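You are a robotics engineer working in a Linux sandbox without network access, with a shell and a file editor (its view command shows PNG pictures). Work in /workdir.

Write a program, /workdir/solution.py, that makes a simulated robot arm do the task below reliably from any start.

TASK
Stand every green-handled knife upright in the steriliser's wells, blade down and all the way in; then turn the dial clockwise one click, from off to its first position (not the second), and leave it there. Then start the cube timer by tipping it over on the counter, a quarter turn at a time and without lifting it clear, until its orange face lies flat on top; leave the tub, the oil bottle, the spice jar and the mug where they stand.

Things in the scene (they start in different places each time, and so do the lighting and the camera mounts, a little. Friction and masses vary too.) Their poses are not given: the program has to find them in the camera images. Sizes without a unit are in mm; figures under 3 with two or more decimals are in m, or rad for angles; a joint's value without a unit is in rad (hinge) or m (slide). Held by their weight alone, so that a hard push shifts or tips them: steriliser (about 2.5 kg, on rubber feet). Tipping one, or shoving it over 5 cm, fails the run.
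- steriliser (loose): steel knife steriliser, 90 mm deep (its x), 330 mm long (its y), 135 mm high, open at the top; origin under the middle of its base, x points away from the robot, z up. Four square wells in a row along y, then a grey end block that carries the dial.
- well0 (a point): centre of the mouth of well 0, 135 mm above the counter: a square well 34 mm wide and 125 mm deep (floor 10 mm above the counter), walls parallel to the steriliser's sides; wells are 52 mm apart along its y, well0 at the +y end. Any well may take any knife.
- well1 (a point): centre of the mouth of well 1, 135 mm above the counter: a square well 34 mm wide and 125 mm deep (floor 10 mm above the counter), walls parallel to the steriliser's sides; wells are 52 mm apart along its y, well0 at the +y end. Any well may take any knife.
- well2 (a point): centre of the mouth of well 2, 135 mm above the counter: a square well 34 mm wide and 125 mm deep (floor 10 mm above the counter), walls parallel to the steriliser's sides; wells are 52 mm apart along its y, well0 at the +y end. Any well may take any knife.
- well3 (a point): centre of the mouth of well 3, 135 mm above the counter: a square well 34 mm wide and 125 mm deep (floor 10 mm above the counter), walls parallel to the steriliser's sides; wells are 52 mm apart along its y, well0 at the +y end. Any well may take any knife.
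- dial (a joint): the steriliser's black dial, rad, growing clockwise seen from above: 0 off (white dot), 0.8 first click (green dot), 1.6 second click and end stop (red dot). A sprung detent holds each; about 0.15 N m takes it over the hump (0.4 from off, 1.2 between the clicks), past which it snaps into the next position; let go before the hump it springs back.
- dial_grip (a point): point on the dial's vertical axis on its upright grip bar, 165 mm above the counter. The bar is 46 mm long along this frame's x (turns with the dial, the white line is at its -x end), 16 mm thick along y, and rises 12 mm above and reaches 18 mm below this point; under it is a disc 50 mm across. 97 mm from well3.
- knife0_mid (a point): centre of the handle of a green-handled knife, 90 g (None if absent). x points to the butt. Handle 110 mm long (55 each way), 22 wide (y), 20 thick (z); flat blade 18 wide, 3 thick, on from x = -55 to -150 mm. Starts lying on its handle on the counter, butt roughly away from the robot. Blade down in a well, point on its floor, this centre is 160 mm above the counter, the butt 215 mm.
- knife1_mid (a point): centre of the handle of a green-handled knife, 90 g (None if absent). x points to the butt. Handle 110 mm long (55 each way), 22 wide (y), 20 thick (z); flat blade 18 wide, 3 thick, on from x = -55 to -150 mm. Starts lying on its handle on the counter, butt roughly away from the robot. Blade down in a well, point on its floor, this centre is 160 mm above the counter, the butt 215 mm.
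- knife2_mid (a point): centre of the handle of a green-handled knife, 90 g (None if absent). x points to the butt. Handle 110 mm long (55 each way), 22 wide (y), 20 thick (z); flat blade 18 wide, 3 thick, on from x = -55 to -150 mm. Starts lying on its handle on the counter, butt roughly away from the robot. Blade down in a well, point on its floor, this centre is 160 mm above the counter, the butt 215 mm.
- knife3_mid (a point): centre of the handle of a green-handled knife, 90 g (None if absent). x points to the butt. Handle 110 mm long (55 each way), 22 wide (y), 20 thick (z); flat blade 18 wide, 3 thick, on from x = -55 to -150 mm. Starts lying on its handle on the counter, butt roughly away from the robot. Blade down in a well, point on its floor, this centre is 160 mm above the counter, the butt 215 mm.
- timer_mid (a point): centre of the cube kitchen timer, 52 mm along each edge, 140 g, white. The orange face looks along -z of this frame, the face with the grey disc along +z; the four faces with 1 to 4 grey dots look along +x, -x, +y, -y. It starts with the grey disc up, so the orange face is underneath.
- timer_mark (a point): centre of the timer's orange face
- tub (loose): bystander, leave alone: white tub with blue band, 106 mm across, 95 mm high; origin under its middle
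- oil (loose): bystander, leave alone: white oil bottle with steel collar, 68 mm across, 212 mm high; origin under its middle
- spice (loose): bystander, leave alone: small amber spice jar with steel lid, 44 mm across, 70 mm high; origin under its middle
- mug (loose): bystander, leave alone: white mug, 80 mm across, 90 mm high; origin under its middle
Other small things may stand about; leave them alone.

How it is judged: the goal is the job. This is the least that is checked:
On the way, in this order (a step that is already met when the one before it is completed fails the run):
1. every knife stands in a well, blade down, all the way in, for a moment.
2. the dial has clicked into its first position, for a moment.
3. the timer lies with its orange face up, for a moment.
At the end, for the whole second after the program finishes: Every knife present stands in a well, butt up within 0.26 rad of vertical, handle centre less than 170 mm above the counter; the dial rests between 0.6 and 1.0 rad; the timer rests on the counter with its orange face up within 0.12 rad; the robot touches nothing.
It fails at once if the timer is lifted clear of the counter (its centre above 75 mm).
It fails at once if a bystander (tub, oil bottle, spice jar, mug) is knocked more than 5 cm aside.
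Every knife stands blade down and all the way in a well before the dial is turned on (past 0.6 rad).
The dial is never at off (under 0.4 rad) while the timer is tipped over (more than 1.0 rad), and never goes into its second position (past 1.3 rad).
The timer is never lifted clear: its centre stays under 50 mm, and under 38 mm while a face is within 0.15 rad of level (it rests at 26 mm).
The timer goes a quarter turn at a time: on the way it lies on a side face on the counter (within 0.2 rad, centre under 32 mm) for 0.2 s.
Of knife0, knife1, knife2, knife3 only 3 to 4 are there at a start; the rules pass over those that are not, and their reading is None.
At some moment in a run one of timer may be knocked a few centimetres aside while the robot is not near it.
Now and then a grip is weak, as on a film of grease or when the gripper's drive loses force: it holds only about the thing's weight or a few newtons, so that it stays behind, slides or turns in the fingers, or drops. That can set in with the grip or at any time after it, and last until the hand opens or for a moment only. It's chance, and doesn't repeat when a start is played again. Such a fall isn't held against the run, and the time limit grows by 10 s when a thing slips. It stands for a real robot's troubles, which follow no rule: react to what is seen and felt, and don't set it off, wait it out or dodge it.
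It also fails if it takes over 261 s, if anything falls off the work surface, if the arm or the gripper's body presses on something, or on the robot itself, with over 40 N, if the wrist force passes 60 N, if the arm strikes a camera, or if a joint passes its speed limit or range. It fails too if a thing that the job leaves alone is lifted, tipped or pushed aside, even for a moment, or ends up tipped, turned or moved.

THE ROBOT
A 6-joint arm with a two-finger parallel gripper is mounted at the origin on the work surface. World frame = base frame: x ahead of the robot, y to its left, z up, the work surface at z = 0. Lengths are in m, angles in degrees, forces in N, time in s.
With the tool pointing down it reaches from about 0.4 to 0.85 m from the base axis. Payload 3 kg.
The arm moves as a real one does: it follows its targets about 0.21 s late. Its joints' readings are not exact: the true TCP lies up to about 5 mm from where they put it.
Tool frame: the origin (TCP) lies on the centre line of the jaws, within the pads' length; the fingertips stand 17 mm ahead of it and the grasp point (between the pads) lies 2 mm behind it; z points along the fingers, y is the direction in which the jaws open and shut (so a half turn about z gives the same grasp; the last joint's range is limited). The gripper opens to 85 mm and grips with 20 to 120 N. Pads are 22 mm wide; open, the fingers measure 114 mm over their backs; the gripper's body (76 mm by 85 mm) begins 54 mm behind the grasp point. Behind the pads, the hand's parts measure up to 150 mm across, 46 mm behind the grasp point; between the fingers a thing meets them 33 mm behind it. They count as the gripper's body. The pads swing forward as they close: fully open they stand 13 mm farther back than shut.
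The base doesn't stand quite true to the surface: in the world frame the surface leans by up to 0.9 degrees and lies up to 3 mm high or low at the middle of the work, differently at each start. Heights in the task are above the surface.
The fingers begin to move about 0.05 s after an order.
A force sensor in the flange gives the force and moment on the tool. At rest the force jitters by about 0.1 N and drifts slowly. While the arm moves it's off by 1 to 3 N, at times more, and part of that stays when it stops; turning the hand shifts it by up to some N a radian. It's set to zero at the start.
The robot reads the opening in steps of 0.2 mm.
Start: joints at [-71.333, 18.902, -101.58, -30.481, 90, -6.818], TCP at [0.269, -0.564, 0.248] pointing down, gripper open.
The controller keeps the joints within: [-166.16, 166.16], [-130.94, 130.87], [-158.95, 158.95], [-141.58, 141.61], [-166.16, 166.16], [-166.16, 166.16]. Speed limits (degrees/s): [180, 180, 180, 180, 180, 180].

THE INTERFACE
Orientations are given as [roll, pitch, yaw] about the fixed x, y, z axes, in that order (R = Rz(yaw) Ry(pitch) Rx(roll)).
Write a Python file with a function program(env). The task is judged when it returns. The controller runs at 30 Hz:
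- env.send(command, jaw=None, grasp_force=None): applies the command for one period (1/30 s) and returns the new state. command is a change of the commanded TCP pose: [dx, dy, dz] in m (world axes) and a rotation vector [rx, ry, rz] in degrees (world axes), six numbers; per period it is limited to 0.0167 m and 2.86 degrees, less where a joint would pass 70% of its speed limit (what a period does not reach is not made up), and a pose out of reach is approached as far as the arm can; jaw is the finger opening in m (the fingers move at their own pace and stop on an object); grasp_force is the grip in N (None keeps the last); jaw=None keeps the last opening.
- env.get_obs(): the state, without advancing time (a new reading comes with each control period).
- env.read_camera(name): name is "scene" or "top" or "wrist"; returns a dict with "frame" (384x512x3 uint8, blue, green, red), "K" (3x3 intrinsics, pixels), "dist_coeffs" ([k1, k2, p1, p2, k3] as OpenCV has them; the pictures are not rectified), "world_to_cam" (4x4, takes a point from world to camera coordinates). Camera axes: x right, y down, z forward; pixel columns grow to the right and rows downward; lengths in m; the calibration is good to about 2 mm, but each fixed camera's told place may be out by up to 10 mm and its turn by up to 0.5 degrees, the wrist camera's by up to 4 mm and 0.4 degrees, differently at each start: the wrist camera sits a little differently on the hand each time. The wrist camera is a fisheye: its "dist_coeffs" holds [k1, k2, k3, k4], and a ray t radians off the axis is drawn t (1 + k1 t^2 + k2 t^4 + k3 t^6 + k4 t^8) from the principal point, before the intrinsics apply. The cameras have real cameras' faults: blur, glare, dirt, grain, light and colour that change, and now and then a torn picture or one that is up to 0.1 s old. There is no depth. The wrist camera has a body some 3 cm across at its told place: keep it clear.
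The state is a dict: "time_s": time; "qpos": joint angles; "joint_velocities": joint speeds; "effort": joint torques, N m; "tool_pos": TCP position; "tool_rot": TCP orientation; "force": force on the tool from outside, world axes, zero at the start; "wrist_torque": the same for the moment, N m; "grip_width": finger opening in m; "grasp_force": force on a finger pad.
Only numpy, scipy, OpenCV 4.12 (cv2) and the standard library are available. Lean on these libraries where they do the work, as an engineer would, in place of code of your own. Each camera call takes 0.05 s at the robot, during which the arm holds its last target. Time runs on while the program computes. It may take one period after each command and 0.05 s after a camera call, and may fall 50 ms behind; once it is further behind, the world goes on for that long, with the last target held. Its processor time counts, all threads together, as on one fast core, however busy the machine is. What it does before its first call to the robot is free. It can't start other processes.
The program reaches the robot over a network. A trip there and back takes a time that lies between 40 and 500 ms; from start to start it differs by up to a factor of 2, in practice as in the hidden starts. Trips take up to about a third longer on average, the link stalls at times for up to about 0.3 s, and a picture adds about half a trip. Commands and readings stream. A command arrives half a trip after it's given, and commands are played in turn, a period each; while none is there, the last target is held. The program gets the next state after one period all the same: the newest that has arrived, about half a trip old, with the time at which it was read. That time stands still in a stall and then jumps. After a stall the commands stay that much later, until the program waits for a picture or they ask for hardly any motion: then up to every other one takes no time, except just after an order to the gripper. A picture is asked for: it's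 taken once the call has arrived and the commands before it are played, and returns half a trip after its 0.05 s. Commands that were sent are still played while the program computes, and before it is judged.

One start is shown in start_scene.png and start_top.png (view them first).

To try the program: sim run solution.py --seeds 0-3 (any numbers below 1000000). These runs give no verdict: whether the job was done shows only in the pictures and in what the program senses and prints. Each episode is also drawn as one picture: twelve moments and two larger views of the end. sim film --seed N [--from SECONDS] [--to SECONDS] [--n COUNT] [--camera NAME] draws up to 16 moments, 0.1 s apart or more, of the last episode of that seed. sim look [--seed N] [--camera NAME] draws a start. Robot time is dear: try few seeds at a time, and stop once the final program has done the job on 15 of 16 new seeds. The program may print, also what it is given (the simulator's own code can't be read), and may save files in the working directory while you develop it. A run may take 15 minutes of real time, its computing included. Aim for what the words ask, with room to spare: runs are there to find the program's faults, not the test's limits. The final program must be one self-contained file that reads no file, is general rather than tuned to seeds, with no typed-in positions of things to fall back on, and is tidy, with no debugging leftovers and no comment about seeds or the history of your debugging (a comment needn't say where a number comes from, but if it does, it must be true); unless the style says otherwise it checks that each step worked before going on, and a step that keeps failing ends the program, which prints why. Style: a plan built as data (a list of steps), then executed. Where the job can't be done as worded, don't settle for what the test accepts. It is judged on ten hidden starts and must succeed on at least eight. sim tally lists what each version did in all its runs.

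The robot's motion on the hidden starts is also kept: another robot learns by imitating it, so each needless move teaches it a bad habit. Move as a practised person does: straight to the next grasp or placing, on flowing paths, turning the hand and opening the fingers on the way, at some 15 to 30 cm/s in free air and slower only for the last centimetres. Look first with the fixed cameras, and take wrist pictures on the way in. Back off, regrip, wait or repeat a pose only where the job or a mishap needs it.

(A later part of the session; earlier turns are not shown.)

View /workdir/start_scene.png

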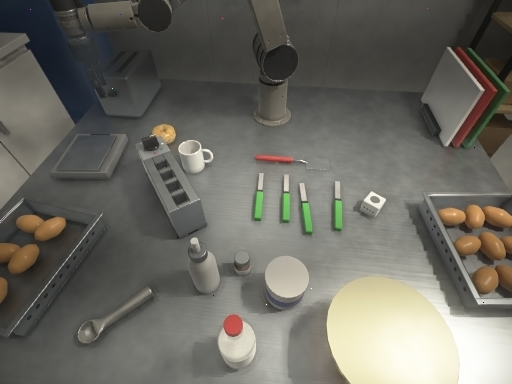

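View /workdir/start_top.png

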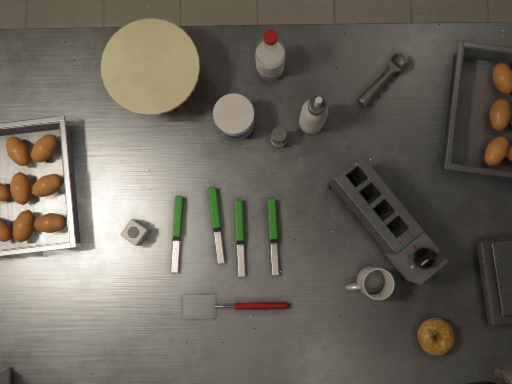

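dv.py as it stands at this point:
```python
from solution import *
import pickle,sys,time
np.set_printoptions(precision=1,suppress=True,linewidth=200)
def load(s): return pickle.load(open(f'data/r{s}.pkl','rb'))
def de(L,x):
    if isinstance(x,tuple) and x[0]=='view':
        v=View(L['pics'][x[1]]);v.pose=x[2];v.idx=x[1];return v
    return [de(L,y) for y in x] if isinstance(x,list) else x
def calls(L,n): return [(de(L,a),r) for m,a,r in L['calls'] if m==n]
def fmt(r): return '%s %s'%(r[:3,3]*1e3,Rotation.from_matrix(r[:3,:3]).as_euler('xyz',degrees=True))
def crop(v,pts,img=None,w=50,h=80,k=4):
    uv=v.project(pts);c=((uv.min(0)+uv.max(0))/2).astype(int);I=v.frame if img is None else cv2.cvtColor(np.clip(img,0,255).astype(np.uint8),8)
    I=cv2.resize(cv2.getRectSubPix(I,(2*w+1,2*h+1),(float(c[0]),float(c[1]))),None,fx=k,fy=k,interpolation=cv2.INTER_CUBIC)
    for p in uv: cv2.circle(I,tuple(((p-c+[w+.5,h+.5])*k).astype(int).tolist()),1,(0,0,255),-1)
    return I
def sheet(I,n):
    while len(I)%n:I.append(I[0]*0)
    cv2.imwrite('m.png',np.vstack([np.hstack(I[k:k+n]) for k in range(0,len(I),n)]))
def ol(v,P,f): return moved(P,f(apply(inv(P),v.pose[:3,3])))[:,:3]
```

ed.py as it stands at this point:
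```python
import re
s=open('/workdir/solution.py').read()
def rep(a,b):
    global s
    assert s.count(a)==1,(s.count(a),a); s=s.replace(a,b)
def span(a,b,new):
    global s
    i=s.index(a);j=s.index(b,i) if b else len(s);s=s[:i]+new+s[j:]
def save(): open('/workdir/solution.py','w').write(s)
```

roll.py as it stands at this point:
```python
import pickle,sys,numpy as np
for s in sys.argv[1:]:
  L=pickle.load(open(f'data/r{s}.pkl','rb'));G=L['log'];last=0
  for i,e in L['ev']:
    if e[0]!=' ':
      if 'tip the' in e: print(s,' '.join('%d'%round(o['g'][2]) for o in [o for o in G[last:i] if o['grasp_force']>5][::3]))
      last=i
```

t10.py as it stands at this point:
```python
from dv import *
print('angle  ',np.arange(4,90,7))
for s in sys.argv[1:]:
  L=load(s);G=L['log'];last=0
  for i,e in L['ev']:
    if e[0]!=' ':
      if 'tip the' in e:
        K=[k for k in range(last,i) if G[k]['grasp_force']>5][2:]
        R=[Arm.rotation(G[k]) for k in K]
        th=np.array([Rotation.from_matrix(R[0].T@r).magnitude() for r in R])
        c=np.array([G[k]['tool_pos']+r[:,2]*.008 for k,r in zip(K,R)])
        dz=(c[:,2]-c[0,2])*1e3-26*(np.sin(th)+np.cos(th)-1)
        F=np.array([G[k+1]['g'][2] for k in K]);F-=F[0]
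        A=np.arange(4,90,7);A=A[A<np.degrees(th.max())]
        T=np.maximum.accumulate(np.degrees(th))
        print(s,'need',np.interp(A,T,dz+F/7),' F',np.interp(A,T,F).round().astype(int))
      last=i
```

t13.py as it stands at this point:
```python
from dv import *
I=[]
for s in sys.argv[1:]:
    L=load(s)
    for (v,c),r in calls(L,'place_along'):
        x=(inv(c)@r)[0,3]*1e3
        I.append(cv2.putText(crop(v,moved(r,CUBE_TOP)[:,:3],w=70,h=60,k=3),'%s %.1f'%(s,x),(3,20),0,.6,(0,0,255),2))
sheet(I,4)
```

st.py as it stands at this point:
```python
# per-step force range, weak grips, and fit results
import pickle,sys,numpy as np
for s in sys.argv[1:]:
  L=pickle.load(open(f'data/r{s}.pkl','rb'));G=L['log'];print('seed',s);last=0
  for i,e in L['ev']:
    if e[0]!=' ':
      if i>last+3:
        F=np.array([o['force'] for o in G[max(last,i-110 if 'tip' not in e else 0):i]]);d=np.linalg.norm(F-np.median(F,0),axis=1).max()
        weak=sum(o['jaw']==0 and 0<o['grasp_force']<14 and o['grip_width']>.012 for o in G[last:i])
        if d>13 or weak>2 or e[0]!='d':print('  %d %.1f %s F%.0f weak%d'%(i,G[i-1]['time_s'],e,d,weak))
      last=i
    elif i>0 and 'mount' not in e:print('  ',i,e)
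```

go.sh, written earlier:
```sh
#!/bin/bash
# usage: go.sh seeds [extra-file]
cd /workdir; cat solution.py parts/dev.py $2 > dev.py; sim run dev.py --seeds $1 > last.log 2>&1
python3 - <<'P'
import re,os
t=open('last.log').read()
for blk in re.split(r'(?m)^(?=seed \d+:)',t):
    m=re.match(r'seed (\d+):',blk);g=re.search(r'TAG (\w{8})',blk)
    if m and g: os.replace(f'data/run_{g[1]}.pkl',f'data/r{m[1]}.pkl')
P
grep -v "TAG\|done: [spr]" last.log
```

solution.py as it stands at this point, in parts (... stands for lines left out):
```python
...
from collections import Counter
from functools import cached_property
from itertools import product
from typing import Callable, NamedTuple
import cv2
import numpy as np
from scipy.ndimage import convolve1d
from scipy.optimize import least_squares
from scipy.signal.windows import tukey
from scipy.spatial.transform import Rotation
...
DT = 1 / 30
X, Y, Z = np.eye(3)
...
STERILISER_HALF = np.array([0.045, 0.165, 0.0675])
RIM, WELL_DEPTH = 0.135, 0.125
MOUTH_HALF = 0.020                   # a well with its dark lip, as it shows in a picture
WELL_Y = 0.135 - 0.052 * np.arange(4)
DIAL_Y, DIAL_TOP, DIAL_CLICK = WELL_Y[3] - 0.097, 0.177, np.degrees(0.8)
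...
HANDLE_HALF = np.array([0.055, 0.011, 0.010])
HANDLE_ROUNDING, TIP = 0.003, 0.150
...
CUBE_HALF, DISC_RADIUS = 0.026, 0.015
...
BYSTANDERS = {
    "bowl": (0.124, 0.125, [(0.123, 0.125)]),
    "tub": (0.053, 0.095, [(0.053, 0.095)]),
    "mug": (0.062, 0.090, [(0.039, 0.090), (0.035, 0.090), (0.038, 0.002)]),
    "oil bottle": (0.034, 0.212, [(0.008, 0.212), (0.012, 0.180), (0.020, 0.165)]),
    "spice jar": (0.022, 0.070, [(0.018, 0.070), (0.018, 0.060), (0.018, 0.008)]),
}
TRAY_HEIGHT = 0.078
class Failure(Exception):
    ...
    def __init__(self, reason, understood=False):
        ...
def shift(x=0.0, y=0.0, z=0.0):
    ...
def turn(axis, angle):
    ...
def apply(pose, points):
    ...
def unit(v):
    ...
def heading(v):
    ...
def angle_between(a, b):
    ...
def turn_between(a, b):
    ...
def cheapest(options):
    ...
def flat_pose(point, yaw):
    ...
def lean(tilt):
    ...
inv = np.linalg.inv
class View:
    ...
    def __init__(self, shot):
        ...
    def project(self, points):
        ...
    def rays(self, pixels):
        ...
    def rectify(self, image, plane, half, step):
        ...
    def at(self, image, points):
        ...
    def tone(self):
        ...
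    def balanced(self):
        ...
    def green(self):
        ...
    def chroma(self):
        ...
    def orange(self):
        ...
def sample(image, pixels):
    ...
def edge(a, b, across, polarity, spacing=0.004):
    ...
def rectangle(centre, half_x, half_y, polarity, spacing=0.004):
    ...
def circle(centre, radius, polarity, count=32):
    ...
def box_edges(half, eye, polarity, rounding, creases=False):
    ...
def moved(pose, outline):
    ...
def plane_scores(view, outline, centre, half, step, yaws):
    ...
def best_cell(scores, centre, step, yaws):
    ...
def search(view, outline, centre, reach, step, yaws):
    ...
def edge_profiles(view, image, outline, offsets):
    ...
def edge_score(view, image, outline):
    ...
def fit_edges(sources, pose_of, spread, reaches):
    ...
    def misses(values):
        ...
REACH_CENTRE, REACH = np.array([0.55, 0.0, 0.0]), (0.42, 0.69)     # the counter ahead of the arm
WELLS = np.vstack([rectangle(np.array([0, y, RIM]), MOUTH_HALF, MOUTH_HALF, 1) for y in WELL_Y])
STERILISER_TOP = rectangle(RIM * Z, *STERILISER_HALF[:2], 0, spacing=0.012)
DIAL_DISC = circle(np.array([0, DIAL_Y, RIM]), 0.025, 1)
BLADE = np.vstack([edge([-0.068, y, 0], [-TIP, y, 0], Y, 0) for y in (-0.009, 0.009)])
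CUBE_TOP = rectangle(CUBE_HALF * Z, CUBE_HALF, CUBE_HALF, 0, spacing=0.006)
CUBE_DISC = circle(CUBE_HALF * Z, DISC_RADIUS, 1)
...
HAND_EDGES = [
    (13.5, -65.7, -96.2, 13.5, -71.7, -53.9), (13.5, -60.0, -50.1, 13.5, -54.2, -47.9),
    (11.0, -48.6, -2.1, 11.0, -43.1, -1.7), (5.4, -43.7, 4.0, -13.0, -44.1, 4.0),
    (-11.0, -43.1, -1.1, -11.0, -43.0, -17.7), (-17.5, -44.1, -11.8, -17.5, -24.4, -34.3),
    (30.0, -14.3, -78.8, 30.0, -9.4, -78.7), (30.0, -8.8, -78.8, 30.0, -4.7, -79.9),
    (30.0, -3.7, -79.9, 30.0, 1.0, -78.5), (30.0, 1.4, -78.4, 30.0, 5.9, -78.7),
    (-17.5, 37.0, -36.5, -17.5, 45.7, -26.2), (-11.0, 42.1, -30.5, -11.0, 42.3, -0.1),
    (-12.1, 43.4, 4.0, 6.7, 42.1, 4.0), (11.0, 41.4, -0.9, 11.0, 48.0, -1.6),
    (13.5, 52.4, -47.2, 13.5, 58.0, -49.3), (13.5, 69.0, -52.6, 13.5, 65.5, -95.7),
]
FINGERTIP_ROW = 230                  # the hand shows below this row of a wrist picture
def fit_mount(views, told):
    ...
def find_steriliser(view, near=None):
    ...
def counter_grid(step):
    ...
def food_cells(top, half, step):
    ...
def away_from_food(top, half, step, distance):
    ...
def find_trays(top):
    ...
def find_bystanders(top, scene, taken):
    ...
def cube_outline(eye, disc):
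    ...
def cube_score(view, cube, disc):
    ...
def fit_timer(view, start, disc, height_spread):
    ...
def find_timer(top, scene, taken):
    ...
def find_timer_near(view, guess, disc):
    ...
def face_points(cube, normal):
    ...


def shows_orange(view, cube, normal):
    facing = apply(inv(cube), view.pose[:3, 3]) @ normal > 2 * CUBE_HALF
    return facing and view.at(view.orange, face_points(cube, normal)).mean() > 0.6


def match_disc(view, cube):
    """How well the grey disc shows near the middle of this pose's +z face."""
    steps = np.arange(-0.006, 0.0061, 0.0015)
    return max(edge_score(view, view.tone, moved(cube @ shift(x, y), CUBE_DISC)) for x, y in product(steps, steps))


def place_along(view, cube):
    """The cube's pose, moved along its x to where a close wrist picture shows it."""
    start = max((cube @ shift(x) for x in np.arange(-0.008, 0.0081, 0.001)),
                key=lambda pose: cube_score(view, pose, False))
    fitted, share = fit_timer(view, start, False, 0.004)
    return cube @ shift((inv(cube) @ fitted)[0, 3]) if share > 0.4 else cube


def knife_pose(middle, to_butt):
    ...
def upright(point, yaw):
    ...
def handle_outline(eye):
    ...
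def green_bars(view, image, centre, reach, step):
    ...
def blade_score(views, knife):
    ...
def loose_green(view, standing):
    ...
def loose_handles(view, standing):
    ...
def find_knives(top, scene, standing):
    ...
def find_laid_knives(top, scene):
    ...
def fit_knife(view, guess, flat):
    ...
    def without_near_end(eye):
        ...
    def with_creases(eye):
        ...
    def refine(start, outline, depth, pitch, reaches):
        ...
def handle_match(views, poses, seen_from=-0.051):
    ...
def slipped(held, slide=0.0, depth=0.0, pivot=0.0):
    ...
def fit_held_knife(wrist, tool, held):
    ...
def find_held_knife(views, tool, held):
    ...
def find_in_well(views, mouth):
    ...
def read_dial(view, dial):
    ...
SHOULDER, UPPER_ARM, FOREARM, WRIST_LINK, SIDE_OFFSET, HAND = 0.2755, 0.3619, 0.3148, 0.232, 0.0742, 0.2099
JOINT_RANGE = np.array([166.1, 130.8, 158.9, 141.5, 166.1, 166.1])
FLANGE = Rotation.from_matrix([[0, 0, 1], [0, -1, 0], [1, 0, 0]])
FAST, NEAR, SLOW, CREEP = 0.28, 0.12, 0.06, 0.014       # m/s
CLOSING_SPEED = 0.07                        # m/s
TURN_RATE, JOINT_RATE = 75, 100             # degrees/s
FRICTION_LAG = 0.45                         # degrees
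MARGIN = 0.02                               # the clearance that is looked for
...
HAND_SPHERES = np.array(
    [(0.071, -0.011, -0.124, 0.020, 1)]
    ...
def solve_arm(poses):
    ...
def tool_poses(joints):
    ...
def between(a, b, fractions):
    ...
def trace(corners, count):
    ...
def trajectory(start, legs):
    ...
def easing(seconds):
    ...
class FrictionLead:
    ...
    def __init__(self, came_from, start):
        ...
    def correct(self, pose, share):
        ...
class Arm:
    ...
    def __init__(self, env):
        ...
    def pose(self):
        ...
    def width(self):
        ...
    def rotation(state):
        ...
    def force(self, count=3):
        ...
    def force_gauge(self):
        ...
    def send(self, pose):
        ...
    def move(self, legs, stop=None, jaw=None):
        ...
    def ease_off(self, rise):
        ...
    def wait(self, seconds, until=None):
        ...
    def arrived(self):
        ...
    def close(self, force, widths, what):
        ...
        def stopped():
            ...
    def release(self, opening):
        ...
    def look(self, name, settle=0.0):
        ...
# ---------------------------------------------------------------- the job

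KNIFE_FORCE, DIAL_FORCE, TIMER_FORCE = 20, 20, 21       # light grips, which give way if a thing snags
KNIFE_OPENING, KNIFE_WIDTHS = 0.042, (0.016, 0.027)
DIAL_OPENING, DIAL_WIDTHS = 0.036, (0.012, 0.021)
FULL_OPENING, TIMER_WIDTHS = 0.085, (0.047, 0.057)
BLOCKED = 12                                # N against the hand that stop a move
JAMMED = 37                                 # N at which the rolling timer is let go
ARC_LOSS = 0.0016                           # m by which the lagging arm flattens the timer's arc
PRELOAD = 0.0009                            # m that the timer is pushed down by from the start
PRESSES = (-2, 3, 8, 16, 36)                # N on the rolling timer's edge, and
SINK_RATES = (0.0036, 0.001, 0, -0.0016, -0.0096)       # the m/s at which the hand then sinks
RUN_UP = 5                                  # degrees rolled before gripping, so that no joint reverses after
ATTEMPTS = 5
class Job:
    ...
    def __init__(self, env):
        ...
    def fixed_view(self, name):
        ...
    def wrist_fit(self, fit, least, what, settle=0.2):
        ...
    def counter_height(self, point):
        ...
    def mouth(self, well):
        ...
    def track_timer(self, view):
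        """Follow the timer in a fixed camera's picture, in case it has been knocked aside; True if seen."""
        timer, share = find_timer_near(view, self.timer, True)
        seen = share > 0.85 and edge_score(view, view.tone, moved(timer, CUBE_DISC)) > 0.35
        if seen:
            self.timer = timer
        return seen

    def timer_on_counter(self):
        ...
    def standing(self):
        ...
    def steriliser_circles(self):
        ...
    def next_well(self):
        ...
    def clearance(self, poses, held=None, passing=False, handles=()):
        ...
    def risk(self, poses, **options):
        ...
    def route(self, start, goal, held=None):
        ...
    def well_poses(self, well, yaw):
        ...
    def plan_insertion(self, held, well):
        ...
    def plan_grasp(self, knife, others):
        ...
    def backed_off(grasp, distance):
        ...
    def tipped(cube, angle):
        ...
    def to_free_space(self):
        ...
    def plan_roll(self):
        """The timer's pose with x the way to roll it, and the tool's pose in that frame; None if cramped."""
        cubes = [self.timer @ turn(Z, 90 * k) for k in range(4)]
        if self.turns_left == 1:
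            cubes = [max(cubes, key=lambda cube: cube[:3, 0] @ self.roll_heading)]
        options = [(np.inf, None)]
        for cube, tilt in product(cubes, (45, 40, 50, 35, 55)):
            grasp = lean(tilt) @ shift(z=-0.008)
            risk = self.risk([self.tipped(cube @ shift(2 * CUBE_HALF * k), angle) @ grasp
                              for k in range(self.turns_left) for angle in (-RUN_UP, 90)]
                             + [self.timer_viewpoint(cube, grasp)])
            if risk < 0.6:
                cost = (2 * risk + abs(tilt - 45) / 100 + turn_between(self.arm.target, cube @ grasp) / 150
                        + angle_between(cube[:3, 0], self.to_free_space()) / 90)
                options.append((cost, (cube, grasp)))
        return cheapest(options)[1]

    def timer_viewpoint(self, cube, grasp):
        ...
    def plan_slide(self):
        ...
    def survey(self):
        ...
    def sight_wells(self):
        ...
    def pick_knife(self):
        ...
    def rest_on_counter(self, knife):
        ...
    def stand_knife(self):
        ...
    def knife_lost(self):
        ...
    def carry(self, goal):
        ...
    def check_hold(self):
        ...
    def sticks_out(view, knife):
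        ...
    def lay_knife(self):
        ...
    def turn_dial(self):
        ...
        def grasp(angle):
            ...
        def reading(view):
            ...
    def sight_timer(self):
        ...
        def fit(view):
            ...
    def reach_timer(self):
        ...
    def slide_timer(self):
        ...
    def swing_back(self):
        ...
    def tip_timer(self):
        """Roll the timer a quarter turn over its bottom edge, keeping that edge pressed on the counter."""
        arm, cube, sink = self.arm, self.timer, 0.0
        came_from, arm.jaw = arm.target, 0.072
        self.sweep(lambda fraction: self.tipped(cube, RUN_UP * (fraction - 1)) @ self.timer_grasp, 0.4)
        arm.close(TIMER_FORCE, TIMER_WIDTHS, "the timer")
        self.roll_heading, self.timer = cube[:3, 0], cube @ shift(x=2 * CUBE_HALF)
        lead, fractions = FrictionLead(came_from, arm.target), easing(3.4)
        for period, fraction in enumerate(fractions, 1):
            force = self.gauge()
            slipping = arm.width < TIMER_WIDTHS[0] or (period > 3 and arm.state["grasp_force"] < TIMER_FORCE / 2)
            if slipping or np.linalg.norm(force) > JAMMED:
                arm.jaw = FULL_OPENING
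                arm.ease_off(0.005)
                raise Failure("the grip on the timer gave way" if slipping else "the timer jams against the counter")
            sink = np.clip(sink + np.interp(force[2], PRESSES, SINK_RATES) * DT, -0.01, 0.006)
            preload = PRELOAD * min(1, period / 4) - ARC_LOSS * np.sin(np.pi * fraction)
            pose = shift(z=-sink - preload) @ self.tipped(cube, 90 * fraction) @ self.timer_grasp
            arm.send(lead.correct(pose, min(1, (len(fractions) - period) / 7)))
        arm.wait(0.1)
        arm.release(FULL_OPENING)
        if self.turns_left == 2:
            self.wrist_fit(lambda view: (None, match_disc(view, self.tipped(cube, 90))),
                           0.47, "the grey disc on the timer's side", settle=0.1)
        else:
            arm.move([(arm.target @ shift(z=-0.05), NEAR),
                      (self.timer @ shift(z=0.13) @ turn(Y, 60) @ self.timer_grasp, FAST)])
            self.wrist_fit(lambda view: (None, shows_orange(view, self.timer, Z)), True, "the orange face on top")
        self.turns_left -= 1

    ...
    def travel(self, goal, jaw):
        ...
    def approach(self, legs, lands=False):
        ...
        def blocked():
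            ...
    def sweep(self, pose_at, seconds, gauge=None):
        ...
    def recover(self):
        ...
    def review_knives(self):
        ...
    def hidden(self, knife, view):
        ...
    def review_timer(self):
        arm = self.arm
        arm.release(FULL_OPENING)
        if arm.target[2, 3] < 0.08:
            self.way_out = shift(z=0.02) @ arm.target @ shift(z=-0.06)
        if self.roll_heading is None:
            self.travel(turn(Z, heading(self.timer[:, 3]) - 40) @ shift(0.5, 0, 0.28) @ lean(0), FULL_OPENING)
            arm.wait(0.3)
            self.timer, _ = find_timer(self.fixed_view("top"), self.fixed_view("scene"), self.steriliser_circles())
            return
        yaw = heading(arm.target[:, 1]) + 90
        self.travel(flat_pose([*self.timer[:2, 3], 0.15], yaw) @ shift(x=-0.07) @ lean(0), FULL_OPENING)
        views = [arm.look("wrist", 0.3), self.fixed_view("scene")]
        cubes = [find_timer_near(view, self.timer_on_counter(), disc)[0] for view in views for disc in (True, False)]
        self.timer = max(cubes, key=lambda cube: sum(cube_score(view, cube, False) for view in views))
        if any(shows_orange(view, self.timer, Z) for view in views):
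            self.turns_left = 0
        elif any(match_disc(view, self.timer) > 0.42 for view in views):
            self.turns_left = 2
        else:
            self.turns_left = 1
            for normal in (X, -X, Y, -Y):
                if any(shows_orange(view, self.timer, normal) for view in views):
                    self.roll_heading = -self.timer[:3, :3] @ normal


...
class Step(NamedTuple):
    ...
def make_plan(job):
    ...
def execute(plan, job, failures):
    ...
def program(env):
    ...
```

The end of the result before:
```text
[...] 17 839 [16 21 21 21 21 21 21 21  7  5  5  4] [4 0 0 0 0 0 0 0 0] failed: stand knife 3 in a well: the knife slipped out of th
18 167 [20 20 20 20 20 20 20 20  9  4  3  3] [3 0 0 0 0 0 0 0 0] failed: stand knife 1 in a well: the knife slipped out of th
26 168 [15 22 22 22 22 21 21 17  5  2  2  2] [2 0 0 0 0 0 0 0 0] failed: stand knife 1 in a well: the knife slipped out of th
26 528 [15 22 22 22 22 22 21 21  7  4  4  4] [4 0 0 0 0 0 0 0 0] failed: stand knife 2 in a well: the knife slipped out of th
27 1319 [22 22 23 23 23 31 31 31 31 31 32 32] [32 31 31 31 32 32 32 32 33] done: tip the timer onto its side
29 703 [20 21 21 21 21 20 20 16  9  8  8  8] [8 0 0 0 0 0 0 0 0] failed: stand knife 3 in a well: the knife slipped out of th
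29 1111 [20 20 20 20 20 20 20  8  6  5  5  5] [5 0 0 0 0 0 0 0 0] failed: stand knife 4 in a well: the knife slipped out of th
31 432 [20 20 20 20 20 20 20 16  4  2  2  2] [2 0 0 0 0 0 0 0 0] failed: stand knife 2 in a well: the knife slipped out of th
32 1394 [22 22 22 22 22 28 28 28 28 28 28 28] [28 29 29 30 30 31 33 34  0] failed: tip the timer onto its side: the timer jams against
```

```bash
cd /workdir && cat > t15.py <<'E'
from dv import *
def md(view,cube):
    steps = np.arange(-0.006, 0.0061, 0.0015)
    rings = np.array([circle(CUBE_HALF * Z, r, 0, 16)[:, :3] for r in (0.010, 0.020)])
    tones = view.at(view.tone, [apply(cube @ shift(x, y), rings) for x, y in product(steps, steps)]).reshape(-1,2,16)
    return float(np.percentile(tones[:,1]-tones[:,0],20,axis=1).max())
P=[]
for s in range(12,33):
    L=load(s);o=[]
    for (v,g,d),r in calls(L,'find_timer_near'):
        if d and r[1]>.25 and L['pics'][v.idx]['i']<[i for i,e in L['ev'] if 'done: reach for' in e][0] and L['pics'][v.idx]['name']!='top':o.append('%s %.2f/%.2f'%(L['pics'][v.idx]['name'],md(v,r[0]),match_disc(v,r[0])))
    print(s,o,'|',['%s %.2f/%.2f'%(L['pics'][a[0].idx]['name'],md(*a),match_disc(*a)) for a,r in calls(L,'match_disc')])
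E
python3 t15.py
```

```text
12 ['scene 2.99/0.83', 'wrist 5.00/0.88'] | ['wrist 4.79/0.76']
13 ['scene 3.55/0.85', 'wrist 5.48/0.86'] | ['wrist 4.32/0.69']
14 ['scene 3.38/0.84', 'wrist 5.09/0.87'] | ['wrist 3.38/0.68']
15 ['scene 3.01/0.83', 'wrist 2.98/0.77'] | ['wrist 3.83/0.68']
16 ['scene 2.52/0.80', 'wrist 4.38/0.85'] | ['wrist 4.23/0.70']
17 ['scene 2.07/0.77', 'wrist 4.18/0.85'] | ['wrist 1.39/0.62']
18 ['scene 2.60/0.81', 'wrist 4.09/0.84'] | ['wrist 3.24/0.63']
19 ['scene 3.34/0.84', 'wrist 5.69/0.87', 'wrist 2.86/0.74'] | ['wrist 0.52/0.43']
20 ['scene 2.64/0.81', 'wrist 6.29/0.89'] | ['wrist 5.32/0.72']
21 ['scene 2.42/0.79', 'wrist 5.29/0.86'] | ['wrist 3.71/0.75']
22 ['scene 3.99/0.86', 'wrist 6.82/0.89'] | ['wrist 4.67/0.74']
23 ['scene 3.26/0.84', 'wrist 1.65/0.71'] | ['wrist 3.23/0.71']
24 ['scene 2.90/0.83', 'wrist 0.10/0.12'] | ['wrist 3.69/0.67']
25 ['scene 2.75/0.81', 'wrist 4.09/0.83'] | ['wrist 3.34/0.64']
26 ['scene 3.09/0.83', 'scene 3.10/0.83', 'wrist 4.18/0.84'] | ['wrist 2.88/0.61']
27 ['scene 1.94/0.76', 'wrist 3.62/0.81'] | ['wrist 3.15/0.68']
28 ['scene 3.01/0.83', 'wrist 3.08/0.78'] | ['wrist 2.33/0.62', 'wrist 0.13/0.18', 'scene 0.11/0.36']
29 ['scene 2.92/0.83', 'wrist 6.57/0.86', 'wrist 6.06/0.85', 'wrist 4.47/0.86'] | ['wrist 4.20/0.72', 'wrist -0.16/0.17', 'scene -0.01/0.22']
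30 ['scene 2.63/0.81', 'wrist 5.00/0.86'] | ['wrist 3.23/0.65', 'wrist 0.06/0.12', 'scene 0.01/0.13']
31 ['scene 2.96/0.82', 'wrist 4.13/0.84'] | ['wrist 1.98/0.59', 'wrist -0.17/0.28', 'scene -0.07/0.36']
32 ['scene 2.89/0.82', 'wrist 4.43/0.82', 'wrist 4.53/0.85'] | ['wrist 0.76/0.35', 'scene 0.24/0.54', 'wrist -0.02/0.21', 'scene -0.02/0.30']
```

```bash
cd /workdir && python3 - <<'E'
from ed import *
span('def match_disc(','def place_along(','''def shows_disc(view, cube):
    """Whether a dark disc on a light ground shows near the middle of this pose's +z face."""
    steps = np.arange(-0.006, 0.0061, 0.0015)
    rings = np.array([circle(CUBE_HALF * Z, DISC_RADIUS + side, 0, 16)[:, :3] for side in (-0.005, 0.005)])
    tones = view.at(view.tone, [apply(cube @ shift(x, y), rings) for x, y in product(steps, steps)])
    inside, outside = tones.reshape(-1, 2, 16).transpose(1, 0, 2)
    return np.percentile(outside - inside, 20, axis=1).max() > 1


''')
rep('edge_score(view, view.tone, moved(timer, CUBE_DISC)) > 0.35','shows_disc(view, timer)')
rep('''(None, match_disc(view, self.tipped(cube, 90))),
                           0.47,''','''(None, shows_disc(view, self.tipped(cube, 90))),
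                           True,''')
rep('match_disc(view, self.timer) > 0.42','shows_disc(view, self.timer)')
rep('grasp = lean(tilt) @ shift(z=-0.008)','grasp = lean(tilt) @ shift(z=-0.011)')
rep('* DT, -0.01, 0.006)','* DT, -0.01, DEEPEST_SINK)')
span('PRESSES =','RUN_UP =','''PRESSES = (-2, 8, 16, 36)                   # N on the rolling timer's edge, and
SINK_RATES = (0.0025, 0, -0.0016, -0.0096)  # the m/s at which the hand then sinks
DEEPEST_SINK = 0.0025                       # m; a slippery timer must not be pushed up against the knuckles
''')
rep('JAMMED = 37','JAMMED = 33')
save()
E
sed -i 's/match_disc/shows_disc/' parts/dev.py
./go.sh 32-36; python3 roll.py 32 33 34 35 36;python3 t10.py 32 33 34 35 36; python3 t13.py 32 33 34 35 36
```

View /workdir/m.png

```text
seed 32: ran (64.12 s, 0.76 s of it while the program computed)
  peaks (forces smoothed over 0.04 s; joint_speed as a share of its limit): {'wrist_N': 23.14, 'joint_speed': 0.55}
     62.6 the job is done
seed 33: ran (57.1 s, 0.68 s of it while the program computed)
  peaks (forces smoothed over 0.04 s; joint_speed as a share of its limit): {'wrist_N': 19.02, 'joint_speed': 0.55}
     55.6 the job is done
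seed 34: ran (67.89 s, 0.86 s of it while the program computed)
  peaks (forces smoothed over 0.04 s; joint_speed as a share of its limit): {'wrist_N': 25.17, 'joint_speed': 0.55}
     66.4 the job is done
seed 35: ran (64.64 s, 0.87 s of it while the program computed)
  peaks (forces smoothed over 0.04 s; joint_speed as a share of its limit): {'wrist_N': 26.34, 'joint_speed': 0.55}
      7.8 failed: stand knife 1 in a well: the knife slipped out of the fingers
     63.2 the job is done
seed 36: ran (56.73 s, 0.71 s of it while the program computed)
  peaks (forces smoothed over 0.04 s; joint_speed as a share of its limit): {'wrist_N': 22.66, 'joint_speed': 0.55}
     55.3 the job is done
5 run
32 -1 -1 -2 -2 -2 0 10 12 9 8 9 10 11 13 13 14 15 15 16 17 17 19 22 13 7 11 6 6 8 14 16 14 13 13 10 6 3
32 0 -1 -2 -2 -2 -1 6 13 10 9 10 10 11 12 13 14 15 15 17 17 18 19 19 13 11 1 5 14 16 16 16 15 15 13 12 7 4
33 0 -2 -2 -2 -2 5 10 10 10 9 9 8 7 5 4 4 4 4 12 9 -1 -2 -1 -2 0 2 3 5 5 7 6 5 5 6 8 5 4
33 0 -1 -1 -1 -1 9 14 13 13 13 12 11 9 8 7 7 6 7 18 8 -1 0 2 3 4 6 7 8 9 9 10 9 7 7 7 5 2
34 0 -1 -2 -2 -2 -1 5 12 11 12 12 12 12 12 11 13 13 8 10 11 12 16 20 22 24 24 15 7 10 14 12 12 12 12 10 10 5 3
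34 0 -1 -1 -2 -1 -1 6 12 11 12 11 12 12 7 8 7 7 8 12 16 18 19 18 18 19 22 12 5 10 11 11 10 9 10 9 5 2
35 0 1 3 12 15 12 11 10 9 10 10 10 9 8 7 6 6 11 22 1 -1 -1 0 3 5 6 8 9 9 5 6 9 9 8 7 5 5
35 0 -1 -1 -1 0 16 12 12 11 11 10 11 11 9 8 8 7 13 24 1 1 0 1 3 5 7 9 10 11 12 8 8 11 10 9 8 4
36 2 1 2 3 7 12 11 10 10 10 9 8 7 5 8 8 8 8 7 7 8 8 9 12 20 8 0 1 3 5 7 8 8 8 7 4 3
36 2 1 2 3 6 12 12 11 11 10 9 9 6 5 10 9 8 8 8 7 8 9 10 20 14 0 1 2 3 6 7 7 8 8 7 3 2
angle   [ 4 11 18 25 32 39 46 53 60 67 74 81 88]
32 need [-0.7 -0.   1.   1.7  2.4  3.1  3.9  3.3  3.4  3.1  4.2  3.8  3. ]  F [ 9 12 14 16 16 18 21 13 12  8 15 15 10]
32 need [-1.1 -0.7  0.1  1.   1.7  2.4  3.2  2.8  1.7  3.4  3.8  3.6  2.9]  F [10 11 13 15 17 18 20 14  2 15 17 16 12]
33 need [1.  1.1 0.9 1.  1.  1.5 0.8 0.4 0.5 0.6 0.6 0.1 0.2]  F [11 10  7  6  6 10  0  0  3  6  8  6  9]
33 need [1.4 1.5 1.5 1.6 2.  1.9 1.3 1.6 1.9 2.  1.8 1.5 1. ]  F [15 12  9  8  9  8  2  4  7  9 10 10  8]
34 need [-0.8 -0.4 -0.1  0.5  0.2  0.9  2.   3.2  3.7  1.9  3.   2.7  1.7]  F [12 14 13 15  9 12 17 24 25  8 15 14  8]
34 need [-0.3  0.1 -0.3  0.1  0.5  1.9  2.4  2.7  3.3  1.4  2.4  1.9  1.3]  F [12 13  8  8  9 17 20 19 23  6 13 11  9]
35 need [1.  1.4 1.7 1.6 2.1 2.  1.3 1.6 2.2 2.4 2.  2.  1.6]  F [ 8  9  8  5  6  6 -2  1  5  7  6  8  6]
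35 need [1.2 1.6 1.7 1.8 4.  1.6 1.7 2.2 2.8 3.1 3.  2.7 2.3]  F [13 13 10  8 23  2  2  5  9 12 12 12  9]
36 need [ 1.   0.9  0.7  1.2  1.2  1.   1.2  1.5  1.1 -0.1 -0.   0.1 -0.3]  F [ 9  7  4  7  7  6  7 10  9  0  3  6  6]
36 need [ 0.9  0.9  0.6  1.2  1.3  1.2  1.4  2.7  0.2  0.1  0.4  0.2 -0.1]  F [10  8  4  8  7  6  8 18  0  1  5  6  6]
```

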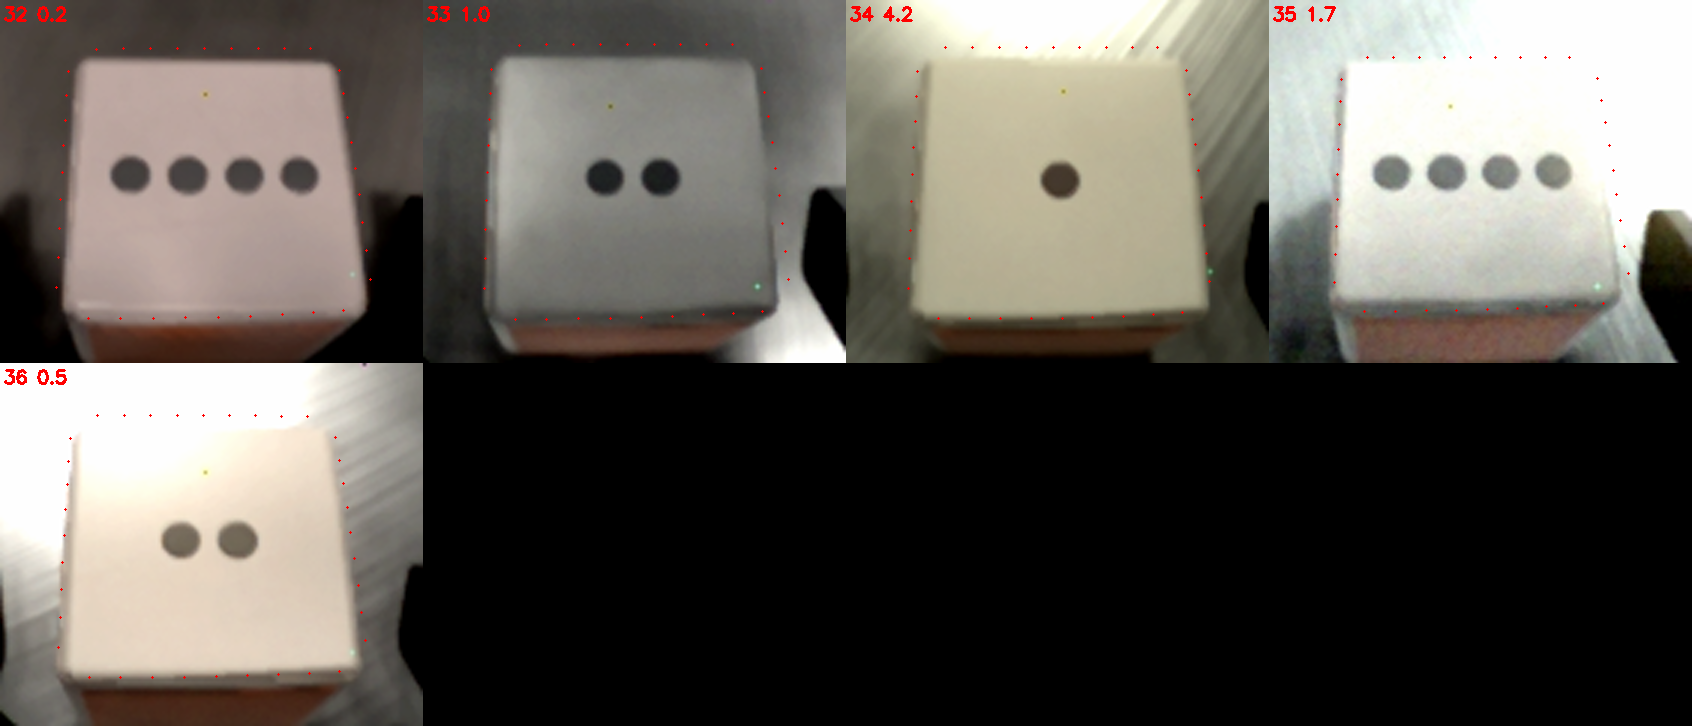

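```bash
cd /workdir && python3 - <<'E'
import re,collections,ast
t=open('solution.py').read();c=collections.Counter(re.findall(r'\w+',t))
T=ast.parse(t)
N={n.name for n in ast.walk(T) if isinstance(n,(ast.FunctionDef,ast.ClassDef))}|{n.id for n in ast.walk(T) if isinstance(n,ast.Name) and isinstance(n.ctx,ast.Store)}|{n.attr for n in ast.walk(T) if isinstance(n,ast.Attribute) and isinstance(n.ctx,ast.Store)}|{n.name for n in ast.walk(T) if isinstance(n,ast.alias)}
print([n for n in N if c[n]<2],max(map(len,t.split('\n'))))
E
grep -n -i "seed\|debug\|open(\|pickle\|todo" solution.py; md5sum solution.py; sim run solution.py --seeds 100-103 > f1.log 2>&1; grep -v "done: " f1.log
```

```text
['program', 'numpy'] 120
9e996a9b429abd68dcf1e55d561bcd18  solution.py
seed 100: ran (67.91 s, 1.02 s of it while the program computed)
  peaks (forces smoothed over 0.04 s; joint_speed as a share of its limit): {'wrist_N': 40.86, 'joint_speed': 0.55}
  printed:
    failed: tip the timer onto its side: the grip on the timer gave way
    failed: tip the timer orange face up: the timer jams against the counter
    the job is done
seed 101: ran (61.8 s, 0.8 s of it while the program computed)
  peaks (forces smoothed over 0.04 s; joint_speed as a share of its limit): {'wrist_N': 21.17, 'joint_speed': 0.55}
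  printed:
    failed: stand knife 3 in a well: the knife slipped out of the fingers
    the job is done
seed 102: ran (70.24 s, 0.87 s of it while the program computed)
  peaks (forces smoothed over 0.04 s; joint_speed as a share of its limit): {'wrist_N': 15.4, 'joint_speed': 0.55}
  printed:
    failed: stand knife 3 in a well: the knife slipped out of the fingers
    the job is done
seed 103: ran (57.86 s, 0.81 s of it while the program computed)
  peaks (forces smoothed over 0.04 s; joint_speed as a share of its limit): {'wrist_N': 24.4, 'joint_speed': 0.56}
  printed:
    the job is done
seed 100 drawn, picture: /workdir/pics/film_93_100.png
seed 101 drawn, picture: /workdir/pics/film_93_101.png
seed 102 drawn, picture: /workdir/pics/film_93_102.png
seed 103 drawn, picture: /workdir/pics/film_93_103.png
4 run
```

View /workdir/pics/film_93_100.png

```bash
cd /workdir && sed -n 1,24p f1.log; sim film --seed 100 --from 43 --to 58 --n 16 --camera wrist | tee o; cp $(grep -o '/workdir.*png' o) m.png
```

View /workdir/m.png

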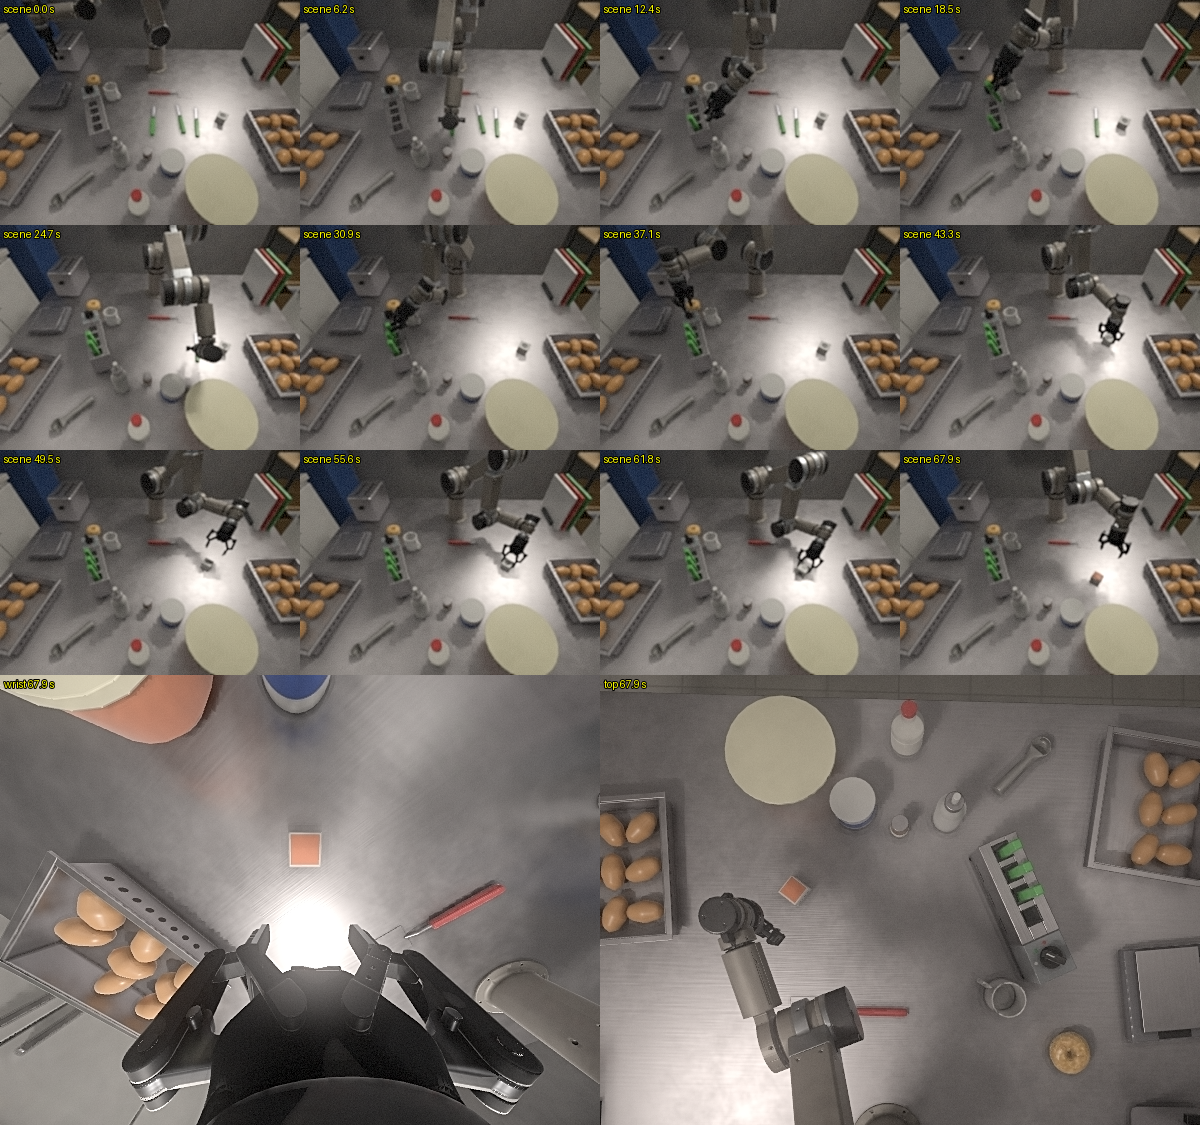

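```text
seed 100: ran (67.91 s, 1.02 s of it while the program computed)
  peaks (forces smoothed over 0.04 s; joint_speed as a share of its limit): {'wrist_N': 40.86, 'joint_speed': 0.55}
  printed:
    done: survey the counter
    done: sight the wells
    done: pick up knife 1
    done: stand knife 1 in a well
    done: pick up knife 2
    done: stand knife 2 in a well
    done: pick up knife 3
    done: stand knife 3 in a well
    done: turn the dial one click
    done: reach for the timer
    failed: tip the timer onto its side: the grip on the timer gave way
    done: reach for the timer
    done: tip the timer onto its side
    done: swing the hand back
    failed: tip the timer orange face up: the timer jams against the counter
    the job is done
seed 101: ran (61.8 s, 0.8 s of it while the program computed)
  peaks (forces smoothed over 0.04 s; joint_speed as a share of its limit): {'wrist_N': 21.17, 'joint_speed': 0.55}
  printed:
    done: survey the counter
    done: sight the wells
picture: /workdir/pics/part_5_100.png
```

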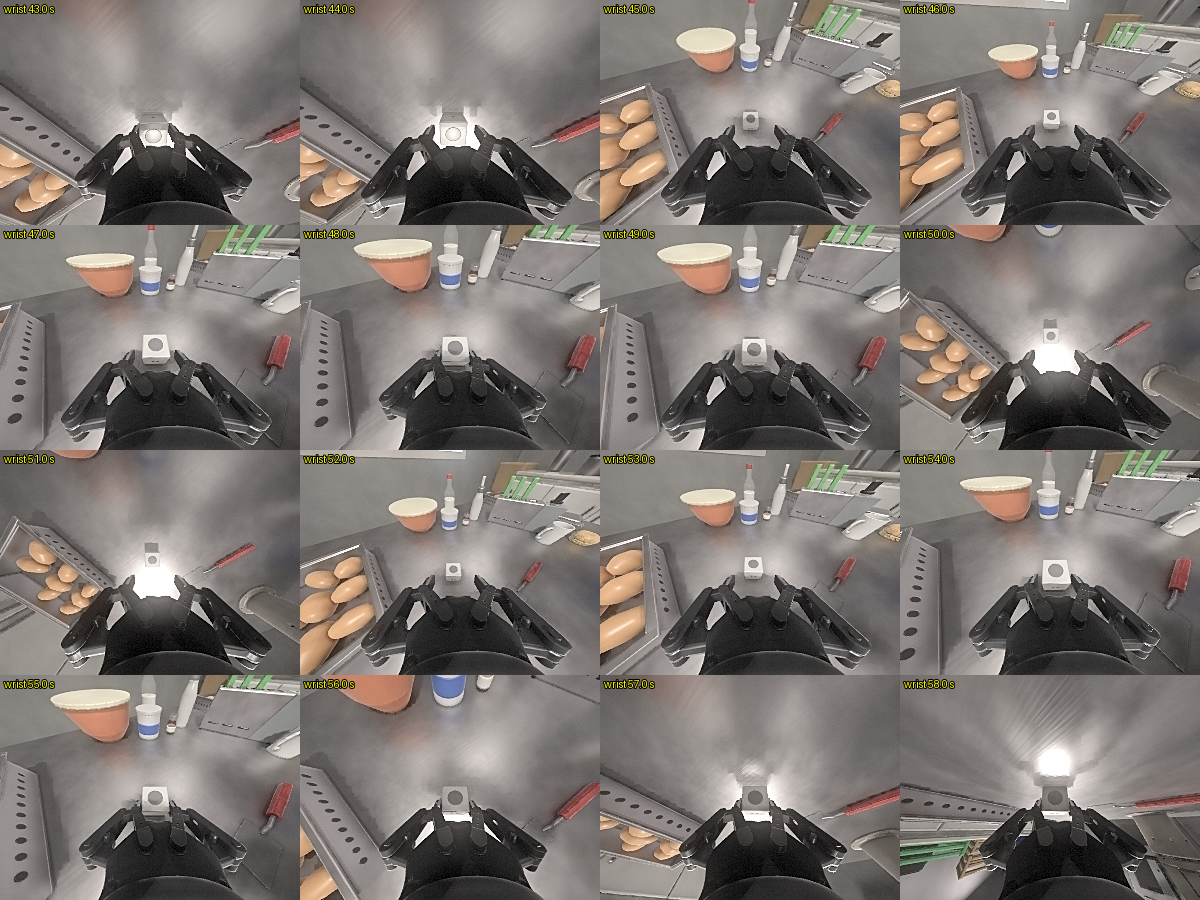

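```bash
cd /workdir && ./go.sh 100; python3 roll.py 100; python3 t10.py 100; python3 st.py 100 | tail; python3 - <<'E'
from dv import *
np.set_printoptions(precision=2,floatmode='fixed',sign=' ')
L=load(100);G=L['log'];i0=[i for i,e in L['ev'] if 'swing' in e][0]
Q=solve_arm(np.array([o['cmd'] for o in G]))[0]
for i in range(i0+20,min(len(G),i0+130),3):print(i,Q[i],G[i]['qpos'],(G[i]['cmd'][2,3]*1e3).round(1),(G[i]['tool_pos'][2]*1e3).round(1),G[i]['g'].round().astype(int))
E
```

```text
seed 100: ran (61.59 s, 0.79 s of it while the program computed)
  peaks (forces smoothed over 0.04 s; joint_speed as a share of its limit): {'wrist_N': 27.73, 'joint_speed': 0.55}
     60.1 the job is done
1 run
100 0 1 1 2 2 2 1 0 -2 -1 -1 0 -1 -1 0 0 1 2 2 2 1 2 3 7 14 28 14 10 16 19 19 18 18 17 14 8 3
100 2 0 1 3 3 5 14 11 10 10 10 11 10 9 7 10 11 10 9 10 10 11 12 12 13 24 9 3 4 3 4 5 7 9 8 8 4 3
angle   [ 4 11 18 25 32 39 46 53 60 67 74 81 88]
100 need [-2.8 -2.4 -2.3 -3.1 -2.6 -2.3 -2.3 -1.5  1.8  0.3  2.1  2.2  2. ]  F [-2 -1 -2 -1  0  1  1  5 25  8 18 18 12]
100 need [0.6 1.  0.9 1.7 1.7 1.9 2.2 2.3 1.9 0.9 0.7 0.8 0.5]  F [10 11  7 12 10 11 12 13 11  4  4  7  7]
   790    fit_held_knife #12 [ 1.4  0.  -0.4] [-0.  -0.4 -0. ] 1.00
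   909    find_timer_near #15 [542.1 376.7  26. ] [ 0.   0.  62.8] 0.98
   909    shows_disc #15 1.00
   1003    read_dial #16 47.50 9.32
   1111    find_timer_near #17 [544.  380.3  27.8] [ 0.   0.  54.9] 0.72
   1265    find_timer_near #18 [488.3 303.8  27.9] [ 0.   0.  53.8] 1.00
   1454    shows_disc #19 1.00
  1454 51.7 done: tip the timer onto its side F26 weak0
   1517    place_along #20 [533.  271.2  27.9] [  0.    0.  -36.2]
  1700 60.1 done: tip the timer orange face up F23 weak0
1537 [  33.95   65.75 -115.92 -110.43   48.31   62.95] [  34.25   66.23 -115.59 -110.94   47.65   62.91] 35.6 36.1 [ 0  0  0]
1540 [  33.95   65.75 -115.92 -110.43   48.31   62.95] [  34.03   65.84 -115.83 -110.58   48.10   62.91] 35.6 36.3 [ 0  0  0]
1543 [  33.95   65.75 -115.92 -110.43   48.31   62.95] [  33.98   65.77 -115.88 -110.51   48.17   62.91] 35.6 36.4 [ 0  0  2]
1546 [  33.95   66.07 -115.75 -110.56   48.32   62.95] [  33.96   65.74 -115.91 -110.50   48.23   62.91] 33.8 36.4 [-1  0  0]
1549 [  33.91   66.29 -115.51 -110.42   48.44   62.95] [  33.95   65.72 -115.92 -110.47   48.24   62.91] 31.7 36.4 [-1  0  1]
1552 [  33.77   65.52 -116.01 -110.09   48.89   62.95] [  33.95   65.70 -115.92 -110.45   48.24   62.91] 34.7 36.4 [-2  0  3]
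1555 [  33.46   64.78 -116.35 -109.37   49.84   62.94] [  33.95   65.70 -115.92 -110.45   48.24   62.91] 35.2 36.4 [-2  0  3]
1558 [  32.95   63.59 -116.85 -108.16   51.39   62.89] [  33.94   65.70 -115.91 -110.45   48.28   62.91] 36.0 36.4 [-2  0  5]
1561 [  32.21   61.92 -117.48 -106.39   53.56   62.78] [  33.82   65.63 -115.92 -110.37   48.47   62.91] 37.4 36.3 [-3  2 14]
1564 [  31.26   59.87 -118.13 -104.08   56.28   62.56] [  33.58   65.11 -116.09 -109.76   49.24   62.91] 39.0 36.3 [-2  1 11]
1567 [  30.14   57.60 -118.69 -101.29   59.42   62.21] [  33.17   64.16 -116.50 -108.79   50.50   62.91] 40.8 36.7 [-2  2 10]
1570 [  28.89   55.28 -119.05  -98.16   62.78   61.73] [  32.57   62.78 -117.04 -107.34   52.29   62.80] 42.5 37.7 [-2  1 10]
1573 [  27.61   53.07 -119.19  -94.83   66.14   61.14] [  31.76   61.00 -117.64 -105.37   54.64   62.63] 44.1 39.0 [-2  2 10]
1576 [  26.31   51.00 -118.66  -91.35   69.46   60.46] [  30.76   58.94 -118.19 -102.91   57.45   62.35] 48.1 40.6 [-3  1 11]
1579 [  25.00   49.10 -118.36  -87.75   72.73   59.70] [  29.62   56.75 -118.62 -100.05   60.57   61.95] 49.4 42.1 [-3  0 10]
1582 [  23.70   47.36 -117.85  -84.01   75.94   58.86] [  28.39   54.55 -118.85  -96.90   63.84   61.44] 50.5 43.6 [-3 -1  9]
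1585 [  22.40   45.81 -117.14  -80.16   79.09   57.95] [  27.11   52.44 -118.85  -93.54   67.18   60.83] 51.4 45.1 [ 0  0  7]
1588 [  21.12   44.45 -116.23  -76.19   82.17   56.97] [  25.82   50.43 -118.83  -90.10   70.43   60.13] 52.1 46.1 [  1   1  10]
1591 [  19.85   43.26 -115.13  -72.10   85.17   55.91] [  24.52   48.59 -118.46  -86.45   73.65   59.34] 52.7 47.3 [  0   0  11]
1594 [  18.61   42.28 -113.84  -67.91   88.10   54.79] [  23.21   46.93 -117.87  -82.66   76.83   58.48] 53.0 48.2 [ 0 -1 10]
1597 [  17.40   41.50 -112.37  -63.63   90.94   53.59] [  21.92   45.45 -117.08  -78.77   79.96   57.55] 53.1 48.9 [ 1 -1  9]
1600 [  16.23   40.92 -110.72  -59.24   93.69   52.34] [  20.62   44.15 -116.10  -74.76   83.03   56.54] 53.0 49.5 [ 2 -1 10]
1603 [  15.09   40.54 -108.89  -54.76   96.36   51.01] [  19.37   43.04 -114.93  -70.64   86.01   55.46] 52.7 49.8 [ 1 -1 10]
1606 [  14.00   40.37 -106.87  -50.17   98.93   49.61] [  18.14   42.13 -113.58  -66.42   88.91   54.32] 52.2 50.0 [ 1 -2 11]
1609 [  12.95   40.66 -104.67  -45.48  101.40   48.15] [  16.95   41.42 -112.04  -62.10   91.73   53.10] 48.7 50.0 [ 1 -2 12]
1612 [  11.95   41.09 -102.28  -40.69  103.77   46.61] [  15.79   40.91 -110.33  -57.68   94.46   51.82] 45.8 49.8 [ 1 -2 12]
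1615 [ 11.00  41.53 -99.70 -35.78 106.05  45.00] [  14.67   40.61 -108.42  -53.16   97.11   50.47] 44.7 49.3 [ 0 -2 13]
1618 [ 10.09  42.17 -96.92 -30.75 108.22  43.32] [  13.59   40.57 -106.30  -48.59   99.70   49.06] 43.6 48.6 [-2 -4 24]
1621 [  9.24  43.00 -93.92 -25.57 110.29  41.57] [  12.56   40.58 -104.09  -43.77  102.17   47.56] 42.4 48.2 [ 1  0  9]
1624 [  8.44  44.09 -90.71 -20.33 112.25  39.75] [  11.60   40.84 -101.68  -38.90  104.49   46.00] 40.6 47.3 [ 1  0  3]
1627 [  7.72  45.34 -87.44 -15.23 114.01  37.95] [ 10.66  41.36 -99.03 -33.95 106.73  44.37] 38.8 46.1 [ 0 -1  4]
1630 [  7.13  46.62 -84.35 -10.60 115.49  36.30] [  9.77  42.08 -96.16 -28.86 108.87  42.67] 37.0 44.9 [ 0  0  3]
1633 [  6.67  47.79 -81.67  -6.73 116.64  34.91] [  8.94  43.02 -93.10 -23.71 110.88  40.90] 35.4 43.4 [ 0 -1  4]
1636 [  6.34  48.73 -79.58  -3.81 117.46  33.86] [  8.18  44.12 -89.94 -18.62 112.74  39.14] 34.2 41.9 [ 0 -1  5]
1639 [  6.14  49.37 -78.19  -1.89 117.98  33.17] [  7.52  45.31 -86.85 -13.85 114.37  37.46] 33.4 40.3 [ 0 -2  7]
1642 [  6.03  49.59 -77.57  -0.87 118.25  32.80] [  6.98  46.47 -84.04  -9.66 115.71  35.98] 33.6 38.9 [ 0 -2  9]
1645 [  6.00  49.52 -77.50  -0.51 118.34  32.67] [  6.57  47.49 -81.69  -6.25 116.75  34.76] 34.4 37.7 [ 0 -2  8]
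```

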